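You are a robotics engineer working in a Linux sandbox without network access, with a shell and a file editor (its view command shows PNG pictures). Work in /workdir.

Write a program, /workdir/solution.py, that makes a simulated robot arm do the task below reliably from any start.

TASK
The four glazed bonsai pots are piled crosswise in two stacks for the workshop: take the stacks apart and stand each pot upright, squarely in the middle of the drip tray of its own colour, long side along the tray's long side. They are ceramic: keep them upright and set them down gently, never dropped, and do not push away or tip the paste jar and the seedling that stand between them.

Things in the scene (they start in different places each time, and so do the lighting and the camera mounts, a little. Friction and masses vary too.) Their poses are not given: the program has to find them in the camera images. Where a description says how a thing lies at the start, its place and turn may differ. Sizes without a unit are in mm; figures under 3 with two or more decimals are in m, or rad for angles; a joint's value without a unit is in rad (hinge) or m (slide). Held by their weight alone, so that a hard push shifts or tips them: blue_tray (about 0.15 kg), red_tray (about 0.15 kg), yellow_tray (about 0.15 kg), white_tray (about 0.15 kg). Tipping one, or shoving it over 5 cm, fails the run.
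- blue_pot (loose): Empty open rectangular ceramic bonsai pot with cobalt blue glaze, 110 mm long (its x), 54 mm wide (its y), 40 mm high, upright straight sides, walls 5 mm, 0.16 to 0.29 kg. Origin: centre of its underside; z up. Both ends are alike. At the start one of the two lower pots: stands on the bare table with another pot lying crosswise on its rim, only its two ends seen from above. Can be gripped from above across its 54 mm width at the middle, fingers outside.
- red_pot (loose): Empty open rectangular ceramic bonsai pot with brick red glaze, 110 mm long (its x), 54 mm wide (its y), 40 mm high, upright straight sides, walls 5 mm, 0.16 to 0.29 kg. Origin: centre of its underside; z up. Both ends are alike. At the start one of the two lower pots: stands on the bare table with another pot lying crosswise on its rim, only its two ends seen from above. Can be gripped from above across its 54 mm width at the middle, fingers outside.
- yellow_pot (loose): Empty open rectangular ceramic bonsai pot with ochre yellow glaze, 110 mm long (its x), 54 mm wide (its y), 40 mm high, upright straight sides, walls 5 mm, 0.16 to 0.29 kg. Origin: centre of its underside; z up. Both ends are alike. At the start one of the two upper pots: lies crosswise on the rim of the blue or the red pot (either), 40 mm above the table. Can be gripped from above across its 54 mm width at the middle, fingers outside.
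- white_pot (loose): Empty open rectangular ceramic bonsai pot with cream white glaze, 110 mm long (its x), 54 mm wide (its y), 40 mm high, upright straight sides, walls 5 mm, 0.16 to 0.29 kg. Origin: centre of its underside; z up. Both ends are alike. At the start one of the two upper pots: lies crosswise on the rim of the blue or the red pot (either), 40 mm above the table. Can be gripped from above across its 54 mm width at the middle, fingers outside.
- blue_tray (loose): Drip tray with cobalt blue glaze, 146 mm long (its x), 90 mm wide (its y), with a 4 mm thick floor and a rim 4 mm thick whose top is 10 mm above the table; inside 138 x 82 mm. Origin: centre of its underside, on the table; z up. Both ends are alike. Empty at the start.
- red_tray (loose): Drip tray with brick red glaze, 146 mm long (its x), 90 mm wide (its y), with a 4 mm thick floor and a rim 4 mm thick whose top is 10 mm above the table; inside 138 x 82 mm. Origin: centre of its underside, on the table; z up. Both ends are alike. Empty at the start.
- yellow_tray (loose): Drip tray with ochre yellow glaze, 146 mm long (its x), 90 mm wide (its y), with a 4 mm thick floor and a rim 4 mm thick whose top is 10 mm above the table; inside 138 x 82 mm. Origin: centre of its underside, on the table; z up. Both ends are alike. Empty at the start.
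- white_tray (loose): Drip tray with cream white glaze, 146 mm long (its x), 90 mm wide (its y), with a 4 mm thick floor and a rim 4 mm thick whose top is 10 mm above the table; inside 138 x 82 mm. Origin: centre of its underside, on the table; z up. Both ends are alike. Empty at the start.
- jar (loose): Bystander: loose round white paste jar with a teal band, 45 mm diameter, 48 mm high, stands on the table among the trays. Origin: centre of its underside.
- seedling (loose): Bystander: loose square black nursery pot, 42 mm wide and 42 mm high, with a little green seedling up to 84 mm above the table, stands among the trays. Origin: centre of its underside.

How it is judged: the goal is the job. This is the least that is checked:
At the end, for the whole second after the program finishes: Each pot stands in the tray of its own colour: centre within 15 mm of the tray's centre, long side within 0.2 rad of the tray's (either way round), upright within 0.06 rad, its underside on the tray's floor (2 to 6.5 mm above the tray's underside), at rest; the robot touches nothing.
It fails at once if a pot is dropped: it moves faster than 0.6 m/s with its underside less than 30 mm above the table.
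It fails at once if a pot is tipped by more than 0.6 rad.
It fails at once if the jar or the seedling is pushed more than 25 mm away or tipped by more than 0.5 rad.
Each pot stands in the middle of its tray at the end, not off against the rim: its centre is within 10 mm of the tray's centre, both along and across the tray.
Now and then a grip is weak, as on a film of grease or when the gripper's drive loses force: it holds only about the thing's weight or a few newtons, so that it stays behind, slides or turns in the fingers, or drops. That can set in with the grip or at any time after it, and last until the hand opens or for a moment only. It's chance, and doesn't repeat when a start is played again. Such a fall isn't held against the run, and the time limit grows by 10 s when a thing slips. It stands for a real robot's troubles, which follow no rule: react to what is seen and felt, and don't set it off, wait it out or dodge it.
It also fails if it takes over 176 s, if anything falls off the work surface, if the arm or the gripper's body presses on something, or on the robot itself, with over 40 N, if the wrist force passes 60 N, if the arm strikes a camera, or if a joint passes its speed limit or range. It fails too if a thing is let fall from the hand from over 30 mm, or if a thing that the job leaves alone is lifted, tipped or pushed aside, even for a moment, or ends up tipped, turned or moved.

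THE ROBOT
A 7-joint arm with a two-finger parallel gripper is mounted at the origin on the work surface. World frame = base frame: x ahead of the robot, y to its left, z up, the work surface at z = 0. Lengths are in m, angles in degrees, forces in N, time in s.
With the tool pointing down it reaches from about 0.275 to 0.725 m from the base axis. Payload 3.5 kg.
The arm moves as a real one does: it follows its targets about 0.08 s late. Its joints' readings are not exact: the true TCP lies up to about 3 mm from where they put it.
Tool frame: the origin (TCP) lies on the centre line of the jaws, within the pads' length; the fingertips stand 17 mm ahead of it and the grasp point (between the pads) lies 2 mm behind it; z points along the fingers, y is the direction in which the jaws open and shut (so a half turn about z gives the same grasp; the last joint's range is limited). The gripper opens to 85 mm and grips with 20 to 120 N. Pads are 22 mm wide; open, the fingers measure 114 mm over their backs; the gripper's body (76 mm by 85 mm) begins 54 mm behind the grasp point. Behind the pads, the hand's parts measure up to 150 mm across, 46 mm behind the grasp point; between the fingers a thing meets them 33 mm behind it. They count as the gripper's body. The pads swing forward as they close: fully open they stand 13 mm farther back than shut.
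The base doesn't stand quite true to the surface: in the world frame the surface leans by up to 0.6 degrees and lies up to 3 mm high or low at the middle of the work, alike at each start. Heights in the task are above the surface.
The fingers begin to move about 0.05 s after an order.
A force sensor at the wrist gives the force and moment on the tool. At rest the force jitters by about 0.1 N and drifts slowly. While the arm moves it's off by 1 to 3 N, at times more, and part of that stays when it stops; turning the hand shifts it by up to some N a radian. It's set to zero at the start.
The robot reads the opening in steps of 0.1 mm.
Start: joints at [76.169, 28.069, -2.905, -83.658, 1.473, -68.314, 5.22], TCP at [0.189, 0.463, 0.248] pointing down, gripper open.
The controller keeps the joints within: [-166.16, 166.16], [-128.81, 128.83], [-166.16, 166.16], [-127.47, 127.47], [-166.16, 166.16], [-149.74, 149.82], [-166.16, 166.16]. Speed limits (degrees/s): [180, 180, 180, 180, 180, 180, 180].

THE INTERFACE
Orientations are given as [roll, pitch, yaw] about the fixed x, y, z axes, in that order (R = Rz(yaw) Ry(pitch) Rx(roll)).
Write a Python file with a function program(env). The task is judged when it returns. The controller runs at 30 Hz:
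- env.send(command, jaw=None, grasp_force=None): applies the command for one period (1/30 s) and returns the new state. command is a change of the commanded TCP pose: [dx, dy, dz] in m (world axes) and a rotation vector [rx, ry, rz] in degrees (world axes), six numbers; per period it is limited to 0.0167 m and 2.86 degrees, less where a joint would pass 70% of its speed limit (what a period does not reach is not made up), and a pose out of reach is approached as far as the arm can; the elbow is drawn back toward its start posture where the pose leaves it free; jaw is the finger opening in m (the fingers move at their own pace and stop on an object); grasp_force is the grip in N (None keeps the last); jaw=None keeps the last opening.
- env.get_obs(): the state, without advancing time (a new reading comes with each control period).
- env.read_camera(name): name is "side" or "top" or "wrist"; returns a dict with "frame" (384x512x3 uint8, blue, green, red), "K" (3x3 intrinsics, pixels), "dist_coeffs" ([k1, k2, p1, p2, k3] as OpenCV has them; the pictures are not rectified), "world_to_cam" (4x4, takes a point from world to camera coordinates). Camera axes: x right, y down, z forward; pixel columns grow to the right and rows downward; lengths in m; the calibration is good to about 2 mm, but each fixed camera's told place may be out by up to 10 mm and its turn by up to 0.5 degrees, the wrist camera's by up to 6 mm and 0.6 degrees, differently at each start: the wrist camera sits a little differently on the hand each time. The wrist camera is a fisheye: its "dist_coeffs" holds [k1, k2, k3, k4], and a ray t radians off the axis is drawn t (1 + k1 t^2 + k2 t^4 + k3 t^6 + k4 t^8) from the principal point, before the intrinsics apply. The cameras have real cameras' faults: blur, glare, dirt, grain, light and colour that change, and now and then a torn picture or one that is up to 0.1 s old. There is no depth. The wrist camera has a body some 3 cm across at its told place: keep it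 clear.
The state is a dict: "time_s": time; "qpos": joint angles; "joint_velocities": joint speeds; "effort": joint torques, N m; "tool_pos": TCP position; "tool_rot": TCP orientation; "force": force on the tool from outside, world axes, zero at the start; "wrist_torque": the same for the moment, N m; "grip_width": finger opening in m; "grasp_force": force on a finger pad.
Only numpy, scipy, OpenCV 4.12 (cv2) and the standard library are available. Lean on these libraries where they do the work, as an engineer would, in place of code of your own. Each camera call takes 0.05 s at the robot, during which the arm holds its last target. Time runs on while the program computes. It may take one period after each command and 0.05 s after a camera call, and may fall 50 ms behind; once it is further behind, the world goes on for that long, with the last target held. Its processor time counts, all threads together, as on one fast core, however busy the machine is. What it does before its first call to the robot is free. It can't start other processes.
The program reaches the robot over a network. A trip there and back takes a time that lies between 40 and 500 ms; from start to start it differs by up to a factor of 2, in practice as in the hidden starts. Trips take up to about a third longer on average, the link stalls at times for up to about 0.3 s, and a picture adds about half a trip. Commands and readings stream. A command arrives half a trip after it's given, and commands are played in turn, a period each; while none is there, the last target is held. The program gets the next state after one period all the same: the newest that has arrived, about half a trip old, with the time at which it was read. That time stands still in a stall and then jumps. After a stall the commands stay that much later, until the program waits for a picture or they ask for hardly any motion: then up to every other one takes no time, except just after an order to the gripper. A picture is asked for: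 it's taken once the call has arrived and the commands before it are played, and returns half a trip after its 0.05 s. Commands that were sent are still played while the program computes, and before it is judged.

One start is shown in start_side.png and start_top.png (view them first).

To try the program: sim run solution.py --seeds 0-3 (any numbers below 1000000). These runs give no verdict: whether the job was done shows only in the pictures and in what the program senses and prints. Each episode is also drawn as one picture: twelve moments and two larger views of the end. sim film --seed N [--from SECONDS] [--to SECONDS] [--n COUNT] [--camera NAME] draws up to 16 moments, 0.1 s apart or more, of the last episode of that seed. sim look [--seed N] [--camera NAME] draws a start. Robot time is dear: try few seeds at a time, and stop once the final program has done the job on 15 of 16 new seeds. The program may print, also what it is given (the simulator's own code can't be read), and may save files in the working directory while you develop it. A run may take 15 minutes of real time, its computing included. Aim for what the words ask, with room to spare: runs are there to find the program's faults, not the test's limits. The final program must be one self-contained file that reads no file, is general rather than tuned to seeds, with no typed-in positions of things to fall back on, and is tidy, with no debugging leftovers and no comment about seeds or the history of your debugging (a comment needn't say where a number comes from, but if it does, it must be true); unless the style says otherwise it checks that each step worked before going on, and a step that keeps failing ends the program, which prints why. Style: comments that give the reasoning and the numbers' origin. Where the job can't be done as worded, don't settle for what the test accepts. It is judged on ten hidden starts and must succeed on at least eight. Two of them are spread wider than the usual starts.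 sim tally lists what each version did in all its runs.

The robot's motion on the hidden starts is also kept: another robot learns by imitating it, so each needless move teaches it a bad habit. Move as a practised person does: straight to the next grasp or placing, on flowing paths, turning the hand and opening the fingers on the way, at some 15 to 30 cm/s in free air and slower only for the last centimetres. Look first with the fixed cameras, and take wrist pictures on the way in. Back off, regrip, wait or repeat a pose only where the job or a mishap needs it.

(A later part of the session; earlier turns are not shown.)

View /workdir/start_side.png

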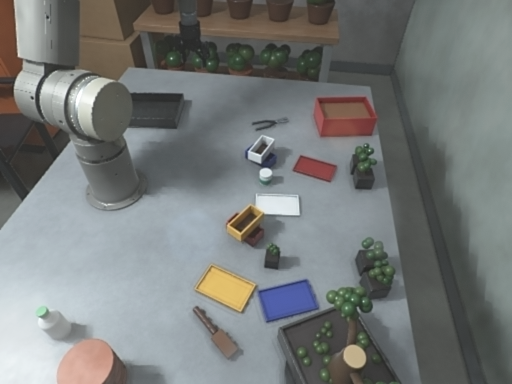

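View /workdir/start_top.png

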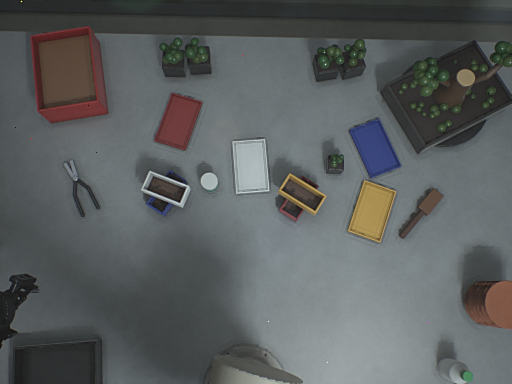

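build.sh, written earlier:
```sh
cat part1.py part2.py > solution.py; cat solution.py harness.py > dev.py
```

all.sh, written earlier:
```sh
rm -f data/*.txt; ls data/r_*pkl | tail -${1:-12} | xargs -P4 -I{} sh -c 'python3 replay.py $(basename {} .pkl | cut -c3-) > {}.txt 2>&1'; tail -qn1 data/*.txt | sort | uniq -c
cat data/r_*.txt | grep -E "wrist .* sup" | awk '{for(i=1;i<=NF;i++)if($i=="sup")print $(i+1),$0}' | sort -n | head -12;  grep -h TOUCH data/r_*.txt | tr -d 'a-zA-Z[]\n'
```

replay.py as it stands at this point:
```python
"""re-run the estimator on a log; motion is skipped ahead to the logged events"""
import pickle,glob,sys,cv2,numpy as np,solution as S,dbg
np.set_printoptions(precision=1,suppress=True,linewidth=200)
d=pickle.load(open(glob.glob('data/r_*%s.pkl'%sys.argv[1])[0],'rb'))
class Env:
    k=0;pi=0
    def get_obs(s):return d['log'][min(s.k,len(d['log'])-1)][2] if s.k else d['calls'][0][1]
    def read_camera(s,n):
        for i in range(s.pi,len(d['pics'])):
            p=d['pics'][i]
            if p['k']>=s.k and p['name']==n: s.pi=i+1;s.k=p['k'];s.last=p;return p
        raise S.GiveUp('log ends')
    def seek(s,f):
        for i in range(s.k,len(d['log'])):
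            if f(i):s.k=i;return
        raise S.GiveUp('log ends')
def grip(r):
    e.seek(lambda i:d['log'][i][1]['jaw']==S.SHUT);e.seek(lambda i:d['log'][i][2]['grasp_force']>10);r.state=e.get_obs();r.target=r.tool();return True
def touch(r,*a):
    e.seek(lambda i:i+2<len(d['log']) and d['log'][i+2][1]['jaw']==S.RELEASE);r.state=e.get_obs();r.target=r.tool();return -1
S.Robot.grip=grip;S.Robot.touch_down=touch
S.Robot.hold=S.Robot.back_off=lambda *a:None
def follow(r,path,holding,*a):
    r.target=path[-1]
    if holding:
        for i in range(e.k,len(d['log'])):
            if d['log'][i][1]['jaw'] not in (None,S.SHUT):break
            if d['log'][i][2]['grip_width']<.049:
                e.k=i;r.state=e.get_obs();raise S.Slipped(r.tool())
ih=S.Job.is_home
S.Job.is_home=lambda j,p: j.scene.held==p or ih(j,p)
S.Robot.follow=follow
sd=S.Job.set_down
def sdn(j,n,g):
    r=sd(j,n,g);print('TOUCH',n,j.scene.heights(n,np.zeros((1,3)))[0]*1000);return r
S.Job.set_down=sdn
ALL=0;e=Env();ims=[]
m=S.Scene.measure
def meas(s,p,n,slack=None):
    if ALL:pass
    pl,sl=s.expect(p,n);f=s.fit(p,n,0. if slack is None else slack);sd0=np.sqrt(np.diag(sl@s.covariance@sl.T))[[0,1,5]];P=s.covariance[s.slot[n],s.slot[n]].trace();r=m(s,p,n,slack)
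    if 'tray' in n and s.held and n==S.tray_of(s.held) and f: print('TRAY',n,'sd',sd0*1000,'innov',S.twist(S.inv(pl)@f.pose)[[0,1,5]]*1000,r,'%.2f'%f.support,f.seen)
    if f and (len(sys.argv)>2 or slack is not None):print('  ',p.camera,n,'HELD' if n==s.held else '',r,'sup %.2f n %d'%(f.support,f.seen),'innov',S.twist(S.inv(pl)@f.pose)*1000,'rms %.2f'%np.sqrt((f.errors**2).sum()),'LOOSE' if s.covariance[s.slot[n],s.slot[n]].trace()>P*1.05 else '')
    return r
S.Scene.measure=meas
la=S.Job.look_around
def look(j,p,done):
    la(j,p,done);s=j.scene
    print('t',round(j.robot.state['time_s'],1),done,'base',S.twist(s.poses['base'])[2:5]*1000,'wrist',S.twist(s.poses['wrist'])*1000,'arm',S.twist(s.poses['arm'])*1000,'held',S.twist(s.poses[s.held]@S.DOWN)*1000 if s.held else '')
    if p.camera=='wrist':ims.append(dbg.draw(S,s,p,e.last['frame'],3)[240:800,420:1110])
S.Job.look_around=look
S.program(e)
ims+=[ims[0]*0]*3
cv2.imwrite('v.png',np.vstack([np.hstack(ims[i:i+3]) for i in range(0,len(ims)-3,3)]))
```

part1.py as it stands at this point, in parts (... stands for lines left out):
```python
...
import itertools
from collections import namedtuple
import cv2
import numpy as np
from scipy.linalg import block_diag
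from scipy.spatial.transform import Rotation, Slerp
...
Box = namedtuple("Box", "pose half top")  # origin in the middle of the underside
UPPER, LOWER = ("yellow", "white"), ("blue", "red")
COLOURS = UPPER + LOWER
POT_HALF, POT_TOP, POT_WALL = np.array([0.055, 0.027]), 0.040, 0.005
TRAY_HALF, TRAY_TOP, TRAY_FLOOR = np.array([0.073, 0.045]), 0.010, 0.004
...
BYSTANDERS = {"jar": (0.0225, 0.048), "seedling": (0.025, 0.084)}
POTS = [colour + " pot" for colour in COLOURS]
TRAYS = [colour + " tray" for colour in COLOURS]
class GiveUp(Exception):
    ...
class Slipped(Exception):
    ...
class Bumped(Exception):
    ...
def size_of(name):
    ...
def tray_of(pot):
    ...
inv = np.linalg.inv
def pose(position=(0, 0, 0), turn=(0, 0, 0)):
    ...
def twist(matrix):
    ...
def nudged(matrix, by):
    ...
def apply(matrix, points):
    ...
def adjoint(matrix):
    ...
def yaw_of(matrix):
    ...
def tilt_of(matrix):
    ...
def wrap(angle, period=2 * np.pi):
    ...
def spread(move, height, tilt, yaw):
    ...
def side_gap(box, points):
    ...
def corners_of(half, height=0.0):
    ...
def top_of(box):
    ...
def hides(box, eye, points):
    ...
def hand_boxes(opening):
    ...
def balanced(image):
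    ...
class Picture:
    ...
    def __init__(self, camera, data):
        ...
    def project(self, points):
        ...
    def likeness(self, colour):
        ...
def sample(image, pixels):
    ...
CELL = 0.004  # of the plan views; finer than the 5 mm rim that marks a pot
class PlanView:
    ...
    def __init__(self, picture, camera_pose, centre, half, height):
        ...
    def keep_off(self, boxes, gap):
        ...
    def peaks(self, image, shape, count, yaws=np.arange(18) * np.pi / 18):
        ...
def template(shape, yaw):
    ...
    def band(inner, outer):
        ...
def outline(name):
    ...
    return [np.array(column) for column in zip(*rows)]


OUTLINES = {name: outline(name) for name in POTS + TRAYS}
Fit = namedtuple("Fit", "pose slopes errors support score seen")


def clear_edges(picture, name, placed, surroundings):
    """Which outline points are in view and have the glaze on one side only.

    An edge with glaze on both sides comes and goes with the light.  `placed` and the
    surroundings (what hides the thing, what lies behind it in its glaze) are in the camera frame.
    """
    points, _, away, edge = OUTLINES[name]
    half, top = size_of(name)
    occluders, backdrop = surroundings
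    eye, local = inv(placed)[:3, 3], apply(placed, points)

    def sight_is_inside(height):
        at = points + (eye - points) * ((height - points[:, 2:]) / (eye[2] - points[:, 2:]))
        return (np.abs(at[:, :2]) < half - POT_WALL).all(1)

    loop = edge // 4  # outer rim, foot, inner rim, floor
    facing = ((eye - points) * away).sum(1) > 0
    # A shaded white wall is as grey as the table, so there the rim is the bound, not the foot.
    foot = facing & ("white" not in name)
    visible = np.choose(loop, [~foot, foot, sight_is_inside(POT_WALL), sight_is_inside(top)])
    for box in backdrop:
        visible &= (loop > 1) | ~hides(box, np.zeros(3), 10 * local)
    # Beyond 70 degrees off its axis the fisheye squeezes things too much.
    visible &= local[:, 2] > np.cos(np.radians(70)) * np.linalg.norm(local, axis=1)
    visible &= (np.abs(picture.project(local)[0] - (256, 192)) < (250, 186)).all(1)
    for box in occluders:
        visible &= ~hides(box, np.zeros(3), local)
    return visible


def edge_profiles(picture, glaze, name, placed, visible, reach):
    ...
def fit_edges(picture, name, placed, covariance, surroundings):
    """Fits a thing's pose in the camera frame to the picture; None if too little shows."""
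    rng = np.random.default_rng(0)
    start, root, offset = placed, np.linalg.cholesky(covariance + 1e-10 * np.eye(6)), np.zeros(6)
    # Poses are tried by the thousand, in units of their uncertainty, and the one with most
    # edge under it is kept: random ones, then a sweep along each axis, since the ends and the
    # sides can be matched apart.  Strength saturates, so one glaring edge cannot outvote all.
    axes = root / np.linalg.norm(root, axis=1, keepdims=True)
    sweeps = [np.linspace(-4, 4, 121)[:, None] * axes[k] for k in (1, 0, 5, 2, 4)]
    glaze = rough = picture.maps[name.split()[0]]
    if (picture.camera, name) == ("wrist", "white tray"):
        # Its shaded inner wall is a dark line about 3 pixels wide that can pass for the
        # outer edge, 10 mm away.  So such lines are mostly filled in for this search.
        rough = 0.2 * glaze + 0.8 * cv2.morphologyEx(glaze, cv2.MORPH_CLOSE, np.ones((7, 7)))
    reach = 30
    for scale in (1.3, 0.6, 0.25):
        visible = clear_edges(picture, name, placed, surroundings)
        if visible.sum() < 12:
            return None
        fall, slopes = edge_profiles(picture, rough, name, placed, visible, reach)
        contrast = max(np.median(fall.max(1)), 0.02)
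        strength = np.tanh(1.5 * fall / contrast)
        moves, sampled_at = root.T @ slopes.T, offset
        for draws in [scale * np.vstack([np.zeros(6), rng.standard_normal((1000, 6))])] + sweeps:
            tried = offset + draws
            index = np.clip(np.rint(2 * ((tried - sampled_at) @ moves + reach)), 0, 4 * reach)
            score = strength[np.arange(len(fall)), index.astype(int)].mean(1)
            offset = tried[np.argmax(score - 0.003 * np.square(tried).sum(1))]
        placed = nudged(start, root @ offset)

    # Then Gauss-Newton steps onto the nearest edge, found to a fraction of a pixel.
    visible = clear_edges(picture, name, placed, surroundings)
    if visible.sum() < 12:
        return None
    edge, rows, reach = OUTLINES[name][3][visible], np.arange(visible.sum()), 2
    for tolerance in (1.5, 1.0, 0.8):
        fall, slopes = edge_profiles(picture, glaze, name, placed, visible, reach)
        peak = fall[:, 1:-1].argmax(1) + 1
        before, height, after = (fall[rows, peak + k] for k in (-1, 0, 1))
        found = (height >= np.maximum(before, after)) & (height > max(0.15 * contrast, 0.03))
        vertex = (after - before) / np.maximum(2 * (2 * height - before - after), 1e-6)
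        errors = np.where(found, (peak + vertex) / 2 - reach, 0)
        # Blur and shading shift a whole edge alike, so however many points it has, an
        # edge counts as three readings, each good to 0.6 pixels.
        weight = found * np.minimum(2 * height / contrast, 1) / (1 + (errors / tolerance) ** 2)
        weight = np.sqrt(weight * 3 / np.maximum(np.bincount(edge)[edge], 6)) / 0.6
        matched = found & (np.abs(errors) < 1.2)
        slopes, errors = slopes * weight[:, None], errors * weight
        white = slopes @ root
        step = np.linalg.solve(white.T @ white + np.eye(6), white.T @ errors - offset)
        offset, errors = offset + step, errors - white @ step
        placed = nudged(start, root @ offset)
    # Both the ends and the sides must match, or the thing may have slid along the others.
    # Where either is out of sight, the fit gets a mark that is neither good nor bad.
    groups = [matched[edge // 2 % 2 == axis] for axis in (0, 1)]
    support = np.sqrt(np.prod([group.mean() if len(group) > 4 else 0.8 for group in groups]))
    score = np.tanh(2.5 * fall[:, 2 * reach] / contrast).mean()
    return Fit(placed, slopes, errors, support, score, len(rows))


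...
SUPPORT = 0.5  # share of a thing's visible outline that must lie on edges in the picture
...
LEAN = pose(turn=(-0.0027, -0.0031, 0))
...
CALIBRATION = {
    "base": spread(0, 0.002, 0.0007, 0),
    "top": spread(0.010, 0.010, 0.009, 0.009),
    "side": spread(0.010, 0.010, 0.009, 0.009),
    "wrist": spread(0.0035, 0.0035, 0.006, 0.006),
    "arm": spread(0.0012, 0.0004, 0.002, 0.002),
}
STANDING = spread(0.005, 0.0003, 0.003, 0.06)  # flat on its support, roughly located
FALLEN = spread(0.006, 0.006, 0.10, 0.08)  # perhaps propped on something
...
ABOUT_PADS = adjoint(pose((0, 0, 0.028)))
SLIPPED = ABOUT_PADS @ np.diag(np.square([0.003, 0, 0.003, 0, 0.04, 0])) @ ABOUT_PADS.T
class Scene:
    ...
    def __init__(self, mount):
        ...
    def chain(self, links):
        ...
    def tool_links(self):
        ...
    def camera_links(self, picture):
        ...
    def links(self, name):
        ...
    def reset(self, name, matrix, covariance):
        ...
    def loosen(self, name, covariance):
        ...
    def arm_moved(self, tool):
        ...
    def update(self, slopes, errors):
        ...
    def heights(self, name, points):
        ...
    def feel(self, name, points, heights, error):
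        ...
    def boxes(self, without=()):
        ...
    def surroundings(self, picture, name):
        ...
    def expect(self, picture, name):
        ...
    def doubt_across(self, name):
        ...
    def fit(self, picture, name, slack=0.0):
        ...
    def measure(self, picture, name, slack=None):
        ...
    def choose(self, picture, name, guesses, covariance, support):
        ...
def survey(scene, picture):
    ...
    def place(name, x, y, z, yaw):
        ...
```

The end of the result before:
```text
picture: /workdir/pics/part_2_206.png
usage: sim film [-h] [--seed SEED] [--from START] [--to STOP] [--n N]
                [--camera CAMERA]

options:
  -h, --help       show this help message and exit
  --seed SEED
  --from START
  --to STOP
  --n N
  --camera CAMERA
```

```bash
cd /workdir && sim film --seed 206 --camera wrist --from 22 --to 33 --n 16; sim film --seed 206 --camera side --from 66.9 --to 67 --n 1;  sim film --seed 206 --camera wrist --from 66.9 --to 67 --n 1; python3 -c "
import cv2,glob
for f in sorted(glob.glob('pics/part_*206.png')):print(f,cv2.imread(f).shape)"
```

View /workdir/pics/part_3_206.png

```text
picture: /workdir/pics/part_3_206.png
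picture: /workdir/pics/part_4_206.png
picture: /workdir/pics/part_5_206.png
pics/part_1_206.png (900, 1200, 3)
pics/part_2_206.png (900, 1200, 3)
pics/part_3_206.png (900, 1200, 3)
pics/part_4_206.png (450, 1200, 3)
pics/part_5_206.png (450, 1200, 3)
```

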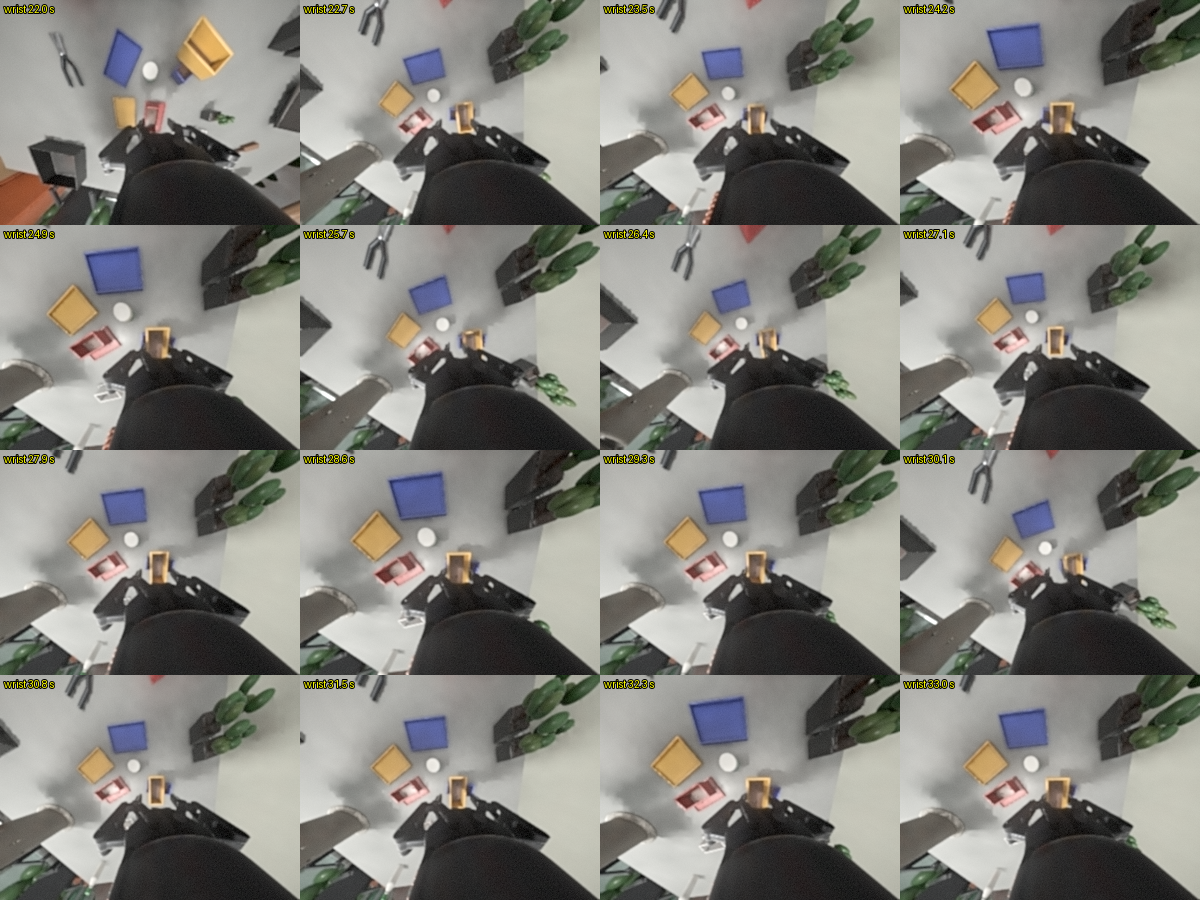

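```bash
cd /workdir && python3 -c "
import cv2,numpy as np
a=cv2.imread('pics/part_4_206.png');b=cv2.imread('pics/part_5_206.png')
cv2.imwrite('v.png',np.hstack([cv2.resize(a[130:260,220:360],None,fx=6,fy=6,interpolation=2),cv2.resize(b[170:300,240:400],None,fx=6,fy=6,interpolation=2)]))"; cat inject.py
```

View /workdir/v.png

```text

_done=set();_rng=np.random.default_rng(_t.time_ns()%1000)
_place=Job.place;_pick=Job.pick;_cg=Job.choose_grasp
_mode={}
def _cgi(j,pot):
    t,o=_cg(j,pot)
    if _mode.get(pot)=='tilt':t=t@pose((0,0,-_mode['dz']),(0,_mode['a'],0))
    return t,o
Job.choose_grasp=_cgi
def _pk2(j,pot):
    if pot not in _done and len(_done)==1:
        _done.add(pot);_mode.update({pot:'tilt','a':_rng.choice([-1,1])*_rng.uniform(.15,.4),'dz':_rng.uniform(.003,.012)});print(' INJECT tilt',_mode)
        r=_pick(j,pot);_mode.clear();print('  true',_mm(twist(j.scene.poses[pot]@DOWN)[[0,2,4]]));j.scene.poses[pot]=pose((0,0,.028))@DOWN;return r
    return _pick(j,pot)
Job.pick=_pk2
def _pl(j,pot):
    if pot in _done:return _place(j,pot)
    _done.add(pot);s=j.scene;bx=s.boxes(TRAYS)
    onpot=len(_done)==3
    for _ in range(200):
        base=s.poses[[p for p in POTS if p!=pot and j.is_home(p)][0]] if onpot else s.poses[tray_of(pot)]
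        g=base@pose((*_rng.uniform(-1,1,2)*((.015,.008) if onpot else (.04,.04)),.043 if onpot else .013),(0,0,_rng.uniform(-1,1)))@inv(s.poses[pot])
        g=least_turn(j.hand(),[g,g@HALF_TURN])
        if np.hypot(*g[:2,3])<.71 and clearance(g,hand_points(.08,s.poses[pot]),s.boxes(TRAYS+POTS) if onpot else bx)>.015:break
    print(' INJECT drop',pot,onpot,_mm((inv(base)@g)[:2,3]))
    j.hover(g);j.move(g,.01);j.robot.hold(10,.08);s.opening=.08;j.move(pose((0,0,.07))@g,0)
    raise Slipped(pose((*_rng.uniform(-.03,.03,2),0))@j.robot.tool())
Job.place=_pl
```

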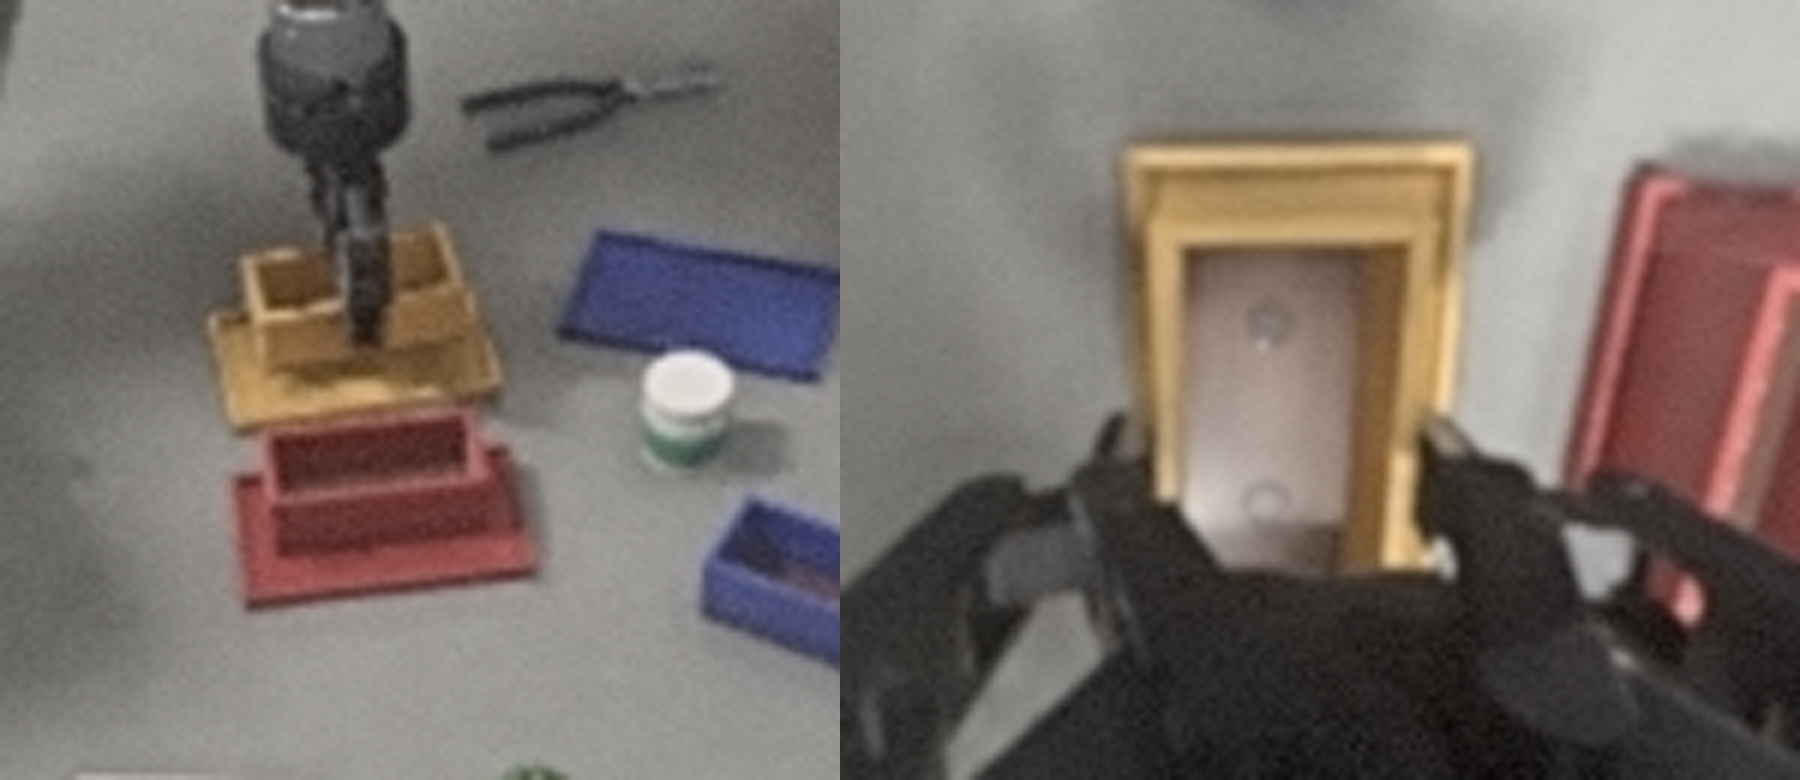

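```bash
cd /workdir && cat > inj2.py <<'E'

_place=Job.place;_n=[0]
def _pl(j,pot):
    if pot=='yellow pot' and _n[0]<2:
        _n[0]+=1;j.robot.hold(8,.08);s=j.scene;s.opening=.08;h=s.held;s.held=None;s.known.discard(pot)
        at=j.robot.tool();j.move(pose((-.04,.03,.07))@j.hand(),0);print(' INJECT');raise Slipped(at)
    return _place(j,pot)
Job.place=_pl
_sh=Job.see_held
def _sh2(j,p):
    s=j.scene;a=_mm(twist(s.poses[s.held]@DOWN));r=_sh(j,p);print('  see_held',r,a,_mm(twist(s.poses[s.held]@DOWN)),j.robot.state['grasp_force']);return r
Job.see_held=_sh2
AUDIT=False
E
cat dev.py inj2.py > dev2.py; sim run dev2.py --seeds 206
```

```text
seed 206: ran (52.47 s, 1.02 s of it while the program computed)
  peaks (forces smoothed over 0.04 s; joint_speed as a share of its limit): {'wrist_N': 16.11, 'joint_speed': 0.37}
  printed:
      see_held True [0.4, -0.0, 27.1, -0.0, 1.3, -0.0] [0.5, 0.3, 26.8, -1.4, 1.9, 0.9] 22.03521877527237
     white pot True t=11.7 touch z=[4.6] sd=[0.7] held=[0.2, 26.8, 2.2]
      see_held True [-0.4, -0.0, 32.6, -0.0, 0.3, -0.0] [-6.7, -0.1, 54.4, -0.1, -76.9, 1.5] 23.345471620559692
     red pot False t=26.5 touch z=[-9.7] sd=[2.5] held=[-6.5, 54.4, -74.9]
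    red pot: did not touch down as expected, looking again
      see_held True [-6.5, -0.1, 54.4, -0.1, -74.9, 1.7] [-7.3, -0.1, 53.7, -0.8, -95.7, 3.7] 23.359797298908234
     red pot False t=34.8 touch z=[-7.4] sd=[2.1] held=[-6.9, 53.6, -94.9]
    red pot: did not touch down as expected, looking again
      see_held True [-6.9, -0.1, 53.6, -0.7, -94.9, 4.0] [-6.8, -0.2, 53.6, -1.2, -90.5, 4.3] 23.36560696363449
     red pot False t=42.9 touch z=[-7.2] sd=[2.0] held=[-6.5, 53.5, -90.3]
    red pot: did not touch down as expected, looking again
      see_held True [-6.5, -0.2, 53.5, -1.1, -90.3, 4.5] [-5.3, -0.0, 55.3, -0.8, -57.0, 2.6] 23.36510717868805
     red pot False t=51.0 touch z=[-6.9] sd=[1.8] held=[-5.1, 55.2, -57.3]
    red pot: did not touch down as expected, looking again
    Stopped the red pot cannot be set down in its tray
     T=51.0 pics=10 unloc 0.0 base [0.0, -2.1, -2.9] wrist [-9.3, 0.6, 0.3, 2.4, -8.0, 7.2]
     final [[189.6, -244.4], [-2.3, -0.2], [107.7, -215.7], [-440.4, 33.3]]
     file 1799223188926885283
seed 206 drawn, picture: /workdir/pics/film_49_206.png
1 run
```

```bash
cd /workdir && OMP_NUM_THREADS=1 python3 replay.py 8926885283 all | cut -c1-190 | head -70; python3 -c "
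import cv2;a=cv2.imread('v.png');cv2.imwrite('v.png',a[:1120])"
```

View /workdir/v.png

```text
   top yellow tray  True sup 1.00 n 72 innov [ 0.8  0.4 -4.5 -0.1  0.5  0.8] rms 0.89 
   top white tray  True sup 1.00 n 72 innov [ 0.1 -0.3  3.  -1.  -0.3 -3.5] rms 0.86 
   top blue tray  True sup 1.00 n 72 innov [-1.1 -1.8 -3.1  1.  -0.8  2.6] rms 1.14 
   top red tray  True sup 1.00 n 72 innov [ 0.6  0.6 -0.2  0.  -0.  -2.4] rms 0.55 
   top yellow pot  True sup 1.00 n 79 innov [ 0.5 -1.3 -0.2 -0.7 -1.5 -1.8] rms 1.89 
   top white pot  True sup 1.00 n 86 innov [-0.6 -0.6  2.6 -3.1 -1.1  4.9] rms 2.37 
   top blue pot  True sup 0.94 n 36 innov [ -2.5  -4.1  -0.9  -1.6   0.5 -19.1] rms 1.97 
   top red pot  True sup 1.00 n 36 innov [-3.9 -0.9 -1.1 -0.3 -0.1  7.6] rms 1.54 
   side yellow tray  True sup 0.82 n 72 innov [ 9.2  7.6 -2.5 -1.1 -2.4 -1.8] rms 2.74 
   side white tray  True sup 0.99 n 72 innov [  0.  -10.7   8.2   1.3   1.8  -4. ] rms 1.44 
   side blue tray  True sup 1.00 n 63 innov [-0.7 -0.7 -1.7  2.6 -0.6 -2.9] rms 2.67 
   side red tray  True sup 0.79 n 72 innov [-0.1  1.3 -1.5 -0.9 -0.9 -0.8] rms 2.79 
   side yellow pot  True sup 0.89 n 69 innov [  1.1   1.1   0.6  -7.1  -0.7 -10.9] rms 3.42 
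   side white pot  True sup 1.00 n 84 innov [-0.2 -2.9  1.8  1.9 -0.  -2.5] rms 2.72 
   side blue pot  True sup 0.65 n 44 innov [  1.3   1.   -0.8  -1.4  -1.  -40.9] rms 2.82 
   side red pot  True sup 0.71 n 36 innov [ 2.  -0.7 -0.5  1.1  0.4  8.8] rms 3.00 
t 0.0 [] base [ 0.2 -2.7 -3. ] wrist [0. 0. 0. 0. 0. 0.] arm [0. 0. 0. 0. 0. 0.] held 
   wrist white pot  True sup 1.00 n 82 innov [ 2.4 -3.5  1.3 -3.1  1.4  4.8] rms 1.40 
   wrist white tray  True sup 1.00 n 50 innov [ 0.6 -0.2  0.2  1.5  1.1 -5.1] rms 1.85 
   wrist red pot  True sup 0.73 n 27 innov [-0.1  0.5  0.8  1.   0.8  2.2] rms 2.07 
t 5.8 ['white pot'] base [-0.2 -2.6 -3. ] wrist [-1.7  0.8  1.6  1.9 -2.2 -1.2] arm [-0.1 -0.2  0.   0.2  0.2 -0.1] held 
   wrist white pot HELD True sup 0.51 n 29 innov [ 1.  -8.   4.1 -1.8 -4.7  1.3] rms 0.80 
TRAY white tray sd [ 1.9  1.9 10.3] innov [3.5 1.6 4.7] True 1.00 29
   wrist white tray  True sup 1.00 n 29 innov [ 3.5  1.6  0.1  0.4 -0.3  4.7] rms 1.14 
   wrist red tray  True sup 0.59 n 72 innov [-1.  -0.  -1.3 -2.6  2.9  1.6] rms 1.65 
   wrist red pot  True sup 0.71 n 75 innov [-0.1 -0.3 -1.7  1.8 -4.3 -0.3] rms 2.98 
t 9.3 ['white pot', 'white tray'] base [-0.1 -2.6 -3. ] wrist [-9.9  1.7  1.4  5.4 -5.3  4.4] arm [-1.5  0.6 -0.2  0.1  0.3  0.8] held [ 0.2  0.4 26.8 -1.5  2.   1.9]
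TOUCH white pot [4.6]
   wrist red pot  True sup 0.89 n 89 innov [-10.8  -7.6  -0.4   1.6   0.3   7.9] rms 2.89 LOOSE
t 14.0 ['red pot'] base [-0.1 -2.6 -3. ] wrist [-9.7  1.8  1.3  5.2 -5.4  3.9] arm [-0.6  0.4 -0.1  0.2 -0.1  0. ] held 
   wrist red pot HELD False sup 0.49 n 37 innov [ -3.6   1.9 -13.9  -4.4  36.3   2. ] rms 2.23 
   wrist red pot HELD True sup 0.52 n 40 innov [  1.4   0.2  -2.4  -0.2 -36.4  -2.4] rms 2.01 
TRAY red tray sd [ 1.9  1.8 10.9] innov [-0.3  0.8  2.2] True 0.92 28
   wrist red tray  True sup 0.92 n 28 innov [-0.3  0.8  0.1 -0.1 -0.   2.2] rms 1.54 
   wrist yellow tray  True sup 0.95 n 56 innov [ 0.1  0.6 -0.6 -1.9 -1.   0.7] rms 2.18 
   wrist white tray  True sup 0.68 n 18 innov [ 1.7 -0.1 -0.7  1.2 -0.5  3.6] rms 2.40 
   wrist blue tray  True sup 1.00 n 72 innov [ 0.8 -1.1 -0.6  2.3 -1.1  3.4] rms 2.10 
   wrist yellow pot  True sup 0.59 n 27 innov [-1.1 -0.6  0.5 -0.8 -1.2  1. ] rms 2.55 
   wrist blue pot  True sup 0.70 n 30 innov [-0.5  1.4  0.4 -0.3  0.5 -4.5] rms 3.18 
t 18.5 ['red pot', 'red tray'] base [ 0.  -2.5 -2.9] wrist [-9.4  1.4  1.1  3.3 -6.2  5.2] arm [-0.  -0.1 -0.1  0.4 -0.4  1.5] held [ -6.6  -0.1  54.1  -0.4 -79.5   2. ]
Stopped: log ends.
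```

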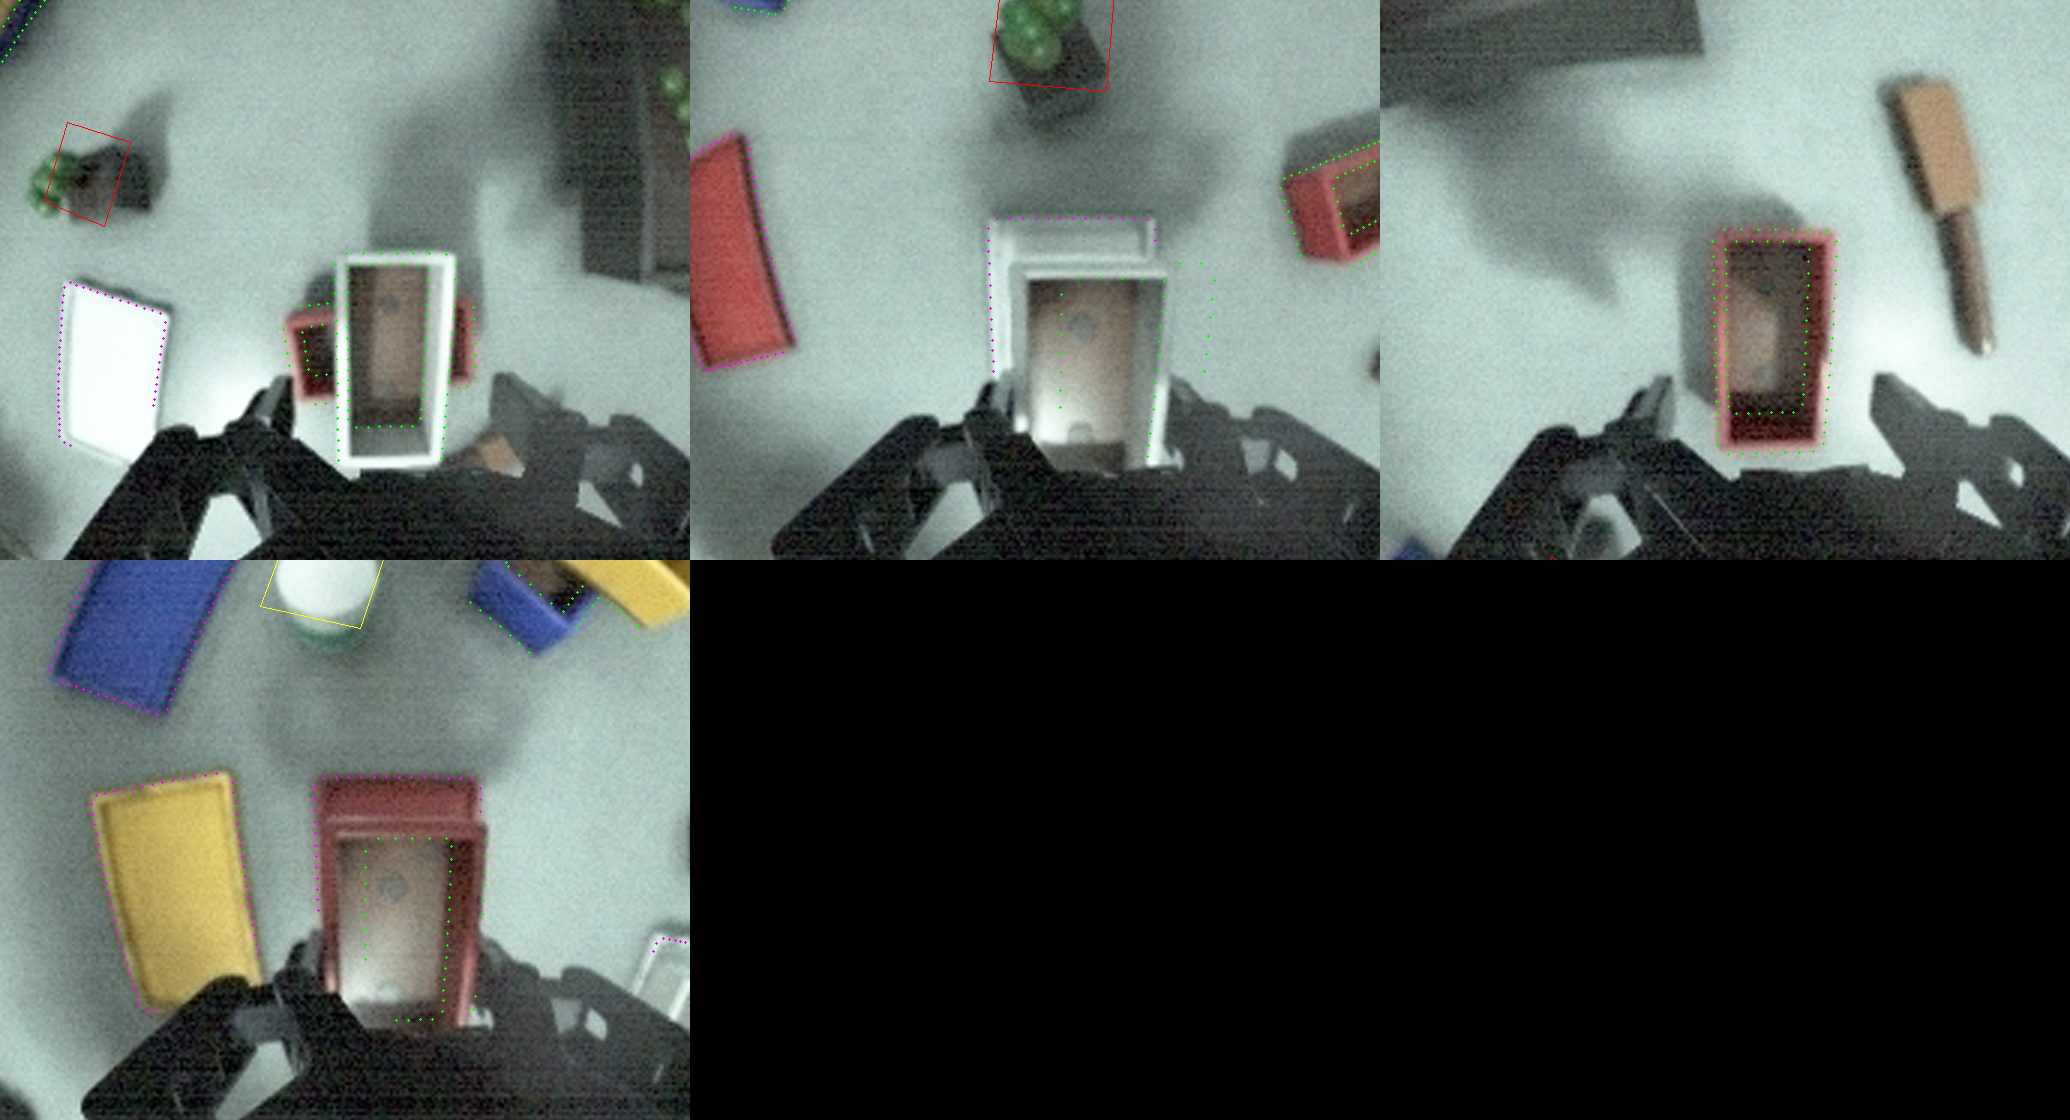

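```bash
cd /workdir && export OMP_NUM_THREADS=1; mkdir -p hb; python3 - <<'E'
s=open('replay.py').read()
s=s.replace("    if p.camera=='wrist':ims.append","""    if s.held and len(done)==2 and __import__('os').environ.get('HB'):
        k=s.mount;pickle.dump(dict(data=e.last,name=s.held,placed=s.expect(p,s.held)[0],around=[[tuple(b) for b in l] for l in s.surroundings(p,s.held)]),open('hb/%s_%d.pkl'%(sys.argv[1][-6:],e.pi),'wb'))
    if p.camera=='wrist':ims.append""")
open('replay.py','w').write(s)
E
HB=1 sh all.sh 25 | head -2; ls hb | wc -l; ls hb | grep 885283
cat > hb.py <<'E'
import pickle,glob,sys,cv2,numpy as np,solution as S
from multiprocessing import Pool
def one(f):
    d=pickle.load(open(f,'rb'));p=S.Picture('wrist',d['data']);ar=[[S.Box(*b) for b in l] for l in d['around']];T=d['placed']
    rng=np.random.default_rng(1);out=[]
    cov=S.spread(.0037,.003,.01,.01)+S.SLIPPED
    for y in (-.008,-.005,0,.005,.008):
      for _ in range(2):
        st=S.nudged(T,np.r_[rng.normal()*.003,y,rng.normal()*.002,0,0,0])
        r=S.fit_edges(p,d['name'],st,cov,ar);e=S.twist(S.inv(T)@r.pose)
        rim=S.apply(S.inv(T)@r.pose,np.array([0,0,.028]))-[0,0,.028]
        out.append((f,d['name'],r.support,abs(rim[1])>.003 or abs(rim[0])>.005 or abs(rim[2])>.008,rim*1000))
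    return out
if __name__=='__main__':
    R=[r for l in Pool(4).map(one,sorted(glob.glob('hb/*.pkl'))) for r in l]
    for c in S.COLOURS:
        r=[x for x in R if c in x[1]];bad=[x for x in r if x[3]];good=[x[2] for x in r if not x[3]]
        print(c,len(r),'bad',len(bad),'bad sup',np.round(sorted([x[2] for x in bad])[::-1][:12],2),'good sup pct',np.percentile(good,[1,5,20,50]).round(2))
    import collections;print(collections.Counter((x[0][3:-4],x[1][:3]) for x in R if x[3]))
    if len(sys.argv)>1:
        for x in R:
            if sys.argv[1] in x[0]:print(x[0],x[1],round(x[2],2),x[4].round(1))
E
python3 hb.py 885283
```

```text
     20 All four pots stand in their trays.
      5 Stopped: log ends.
93
885283_5.pkl
885283_7.pkl
yellow 230 bad 0 bad sup [] good sup pct [0.58 0.67 0.8  0.92]
white 250 bad 3 bad sup [0.7  0.69 0.69] good sup pct [0.58 0.79 0.87 0.95]
blue 220 bad 0 bad sup [] good sup pct [0.65 0.66 0.86 0.94]
red 230 bad 4 bad sup [0.53 0.5  0.5  0.  ] good sup pct [0.49 0.57 0.76 0.89]
Counter({('885283_7', 'red'): 4, ('885283_5', 'whi'): 3})
hb/885283_5.pkl white pot 0.56 [-0.2 -1.1 -1.8]
hb/885283_5.pkl white pot 0.54 [-0.7 -2.7 -6.2]
hb/885283_5.pkl white pot 0.61 [ 0.  -0.9 -1.1]
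hb/885283_5.pkl white pot 0.56 [-0.2 -1.  -1.4]
hb/885283_5.pkl white pot 0.59 [0.3 0.3 1.8]
hb/885283_5.pkl white pot 0.59 [0.3 0.5 2.3]
hb/885283_5.pkl white pot 0.69 [-0.1 12.   0.5]
hb/885283_5.pkl white pot 0.63 [0.6 1.2 4.2]
hb/885283_5.pkl white pot 0.69 [-0.  12.   0.5]
hb/885283_5.pkl white pot 0.7 [-0.1 12.   0.2]
hb/885283_7.pkl red pot 0.49 [ 0.1 -0.4 -1.5]
hb/885283_7.pkl red pot 0.44 [ 0.1 -2.  -5.4]
hb/885283_7.pkl red pot 0.49 [ 0.2 -0.3 -0.9]
hb/885283_7.pkl red pot 0.65 [ 0.1  2.3 -1.4]
hb/885283_7.pkl red pot 0.5 [0.2 0.5 0.8]
hb/885283_7.pkl red pot 0.68 [0.2 0.9 1.6]
hb/885283_7.pkl red pot 0.53 [ 0.1  3.9 -0. ]
hb/885283_7.pkl red pot 0.0 [ 0.1 11.3  1.4]
hb/885283_7.pkl red pot 0.5 [0.2 4.2 0.7]
hb/885283_7.pkl red pot 0.5 [ 0.1 11.8  0.3]
```

```bash
cd /workdir && export OMP_NUM_THREADS=1; python3 - <<'E'
import pickle,numpy as np,solution as S
d=pickle.load(open('hb/885283_5.pkl','rb'));T0=d['placed'];d['placed']=S.nudged(T0,np.r_[0,.012,0,0,0,0]);sh=d['placed'][:3,3]-T0[:3,3];print(sh)
def mv(d):
    d['around']=[[(S.pose(sh)@b[0],b[1],b[2]) for b in l] for l in d['around']]
mv(d);pickle.dump(d,open('hb/885283_5.pkl','wb'));W=d['placed']
d=pickle.load(open('hb/885283_7.pkl','rb'));print(S.twist(S.inv(W)@d['placed']));d['placed']=S.nudged(W,np.r_[0,0,-.005,0,0,0]);mv(d);pickle.dump(d,open('hb/885283_7.pkl','wb'))
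E
python3 hb.py 885283; cp part1.py p1.bak
python3 - <<'E'
s=open('part1.py').read()
def rep(a,b):
    global s
    assert s.count(a)==1,a
    s=s.replace(a,b)
rep("def clear_edges(picture, name, placed, surroundings):","def clear_edges(picture, name, placed, surroundings, whole_rim=False):")
rep("sight_is_inside(POT_WALL), sight_is_inside(top)])","whole_rim | sight_is_inside(POT_WALL),\n                               sight_is_inside(top)])")
rep('''        visible = clear_edges(picture, name, placed, surroundings)
        if visible.sum() < 12:
            return None
        fall, slopes = edge_profiles(picture, rough''','''        visible = clear_edges(picture, name, placed, surroundings, picture.camera == "wrist")
        if visible.sum() < 12:
            return None
        fall, slopes = edge_profiles(picture, rough''')
open('part1.py','w').write(s)
E
sh build.sh; python3 hb.py 885283
```

```text
[-1.19997508e-02  3.74467152e-05  6.76707006e-05]
[-0.00684286 -0.01120087 -0.02764041  0.00032891  0.07941738  0.00084502]
yellow 230 bad 0 bad sup [] good sup pct [0.58 0.67 0.8  0.92]
white 250 bad 7 bad sup [0.52 0.47 0.47 0.43 0.41 0.4  0.35] good sup pct [0.64 0.81 0.87 0.95]
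blue 220 bad 0 bad sup [] good sup pct [0.65 0.66 0.86 0.94]
red 230 bad 0 bad sup [] good sup pct [0.55 0.63 0.76 0.89]
Counter({('885283_5', 'whi'): 7})
hb/885283_5.pkl white pot 0.43 [  0.  -12.6   0.6]
hb/885283_5.pkl white pot 0.4 [ -0.5 -13.9  -3.3]
hb/885283_5.pkl white pot 0.41 [  0.6 -10.9   4. ]
hb/885283_5.pkl white pot 0.47 [  0.8 -10.1   5.9]
hb/885283_5.pkl white pot 0.35 [  0.8 -10.3   5.3]
hb/885283_5.pkl white pot 0.47 [  0.7 -10.5   5.1]
hb/885283_5.pkl white pot 0.58 [0.3 0.  4. ]
hb/885283_5.pkl white pot 0.6 [0.4 0.1 4.6]
hb/885283_5.pkl white pot 0.52 [ 1.3 -9.1  8.3]
hb/885283_5.pkl white pot 0.6 [0.3 0.1 4.4]
hb/885283_7.pkl red pot 0.75 [-0.2 -0.2  4.3]
hb/885283_7.pkl red pot 0.73 [-0.2 -0.7  2.7]
hb/885283_7.pkl red pot 0.75 [-0.1 -0.1  4.2]
hb/885283_7.pkl red pot 0.73 [-0.2 -0.2  4.4]
hb/885283_7.pkl red pot 0.75 [-0.1  0.   4.5]
hb/885283_7.pkl red pot 0.75 [-0.2  0.1  4.3]
hb/885283_7.pkl red pot 0.82 [-0.1  0.1  4.6]
hb/885283_7.pkl red pot 0.78 [-0.1  0.4  5. ]
hb/885283_7.pkl red pot 0.79 [-0.1  0.2  4.6]
hb/885283_7.pkl red pot 0.79 [-0.1  0.3  4.5]
yellow 230 bad 0 bad sup [] good sup pct [0.46 0.6  0.67 0.9 ]
white 250 bad 0 bad sup [] good sup pct [0.58 0.71 0.85 0.94]
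blue 220 bad 0 bad sup [] good sup pct [0.49 0.66 0.81 0.92]
red 230 bad 0 bad sup [] good sup pct [0.39 0.52 0.62 0.76]
Counter()
hb/885283_5.pkl white pot 0.58 [ 0.3 -0.1  2.9]
hb/885283_5.pkl white pot 0.56 [ 0.  -0.3  0.6]
hb/885283_5.pkl white pot 0.58 [ 0.4 -0.2  3.6]
hb/885283_5.pkl white pot 0.58 [ 0.1 -0.1  2.6]
hb/885283_5.pkl white pot 0.6 [0.3 0.1 2.9]
hb/885283_5.pkl white pot 0.58 [0.2 0.2 2.7]
hb/885283_5.pkl white pot 0.62 [0.  0.3 1.8]
hb/885283_5.pkl white pot 0.63 [0.4 0.2 4.4]
hb/885283_5.pkl white pot 0.6 [0.  0.4 1.5]
hb/885283_5.pkl white pot 0.62 [-0.   0.4  1.6]
hb/885283_7.pkl red pot 0.75 [-0.2 -0.2  4.3]
hb/885283_7.pkl red pot 0.74 [-0.2 -0.5  2.5]
hb/885283_7.pkl red pot 0.75 [-0.1 -0.2  4.2]
hb/885283_7.pkl red pot 0.75 [-0.2 -0.2  4.4]
hb/885283_7.pkl red pot 0.73 [-0.1 -0.1  4.5]
hb/885283_7.pkl red pot 0.73 [-0.2  0.   4.4]
hb/885283_7.pkl red pot 0.79 [-0.1  0.1  4.4]
hb/885283_7.pkl red pot 0.76 [-0.2  0.1  4.8]
hb/885283_7.pkl red pot 0.8 [-0.1  0.2  4.4]
hb/885283_7.pkl red pot 0.76 [-0.2  0.2  4.5]
```

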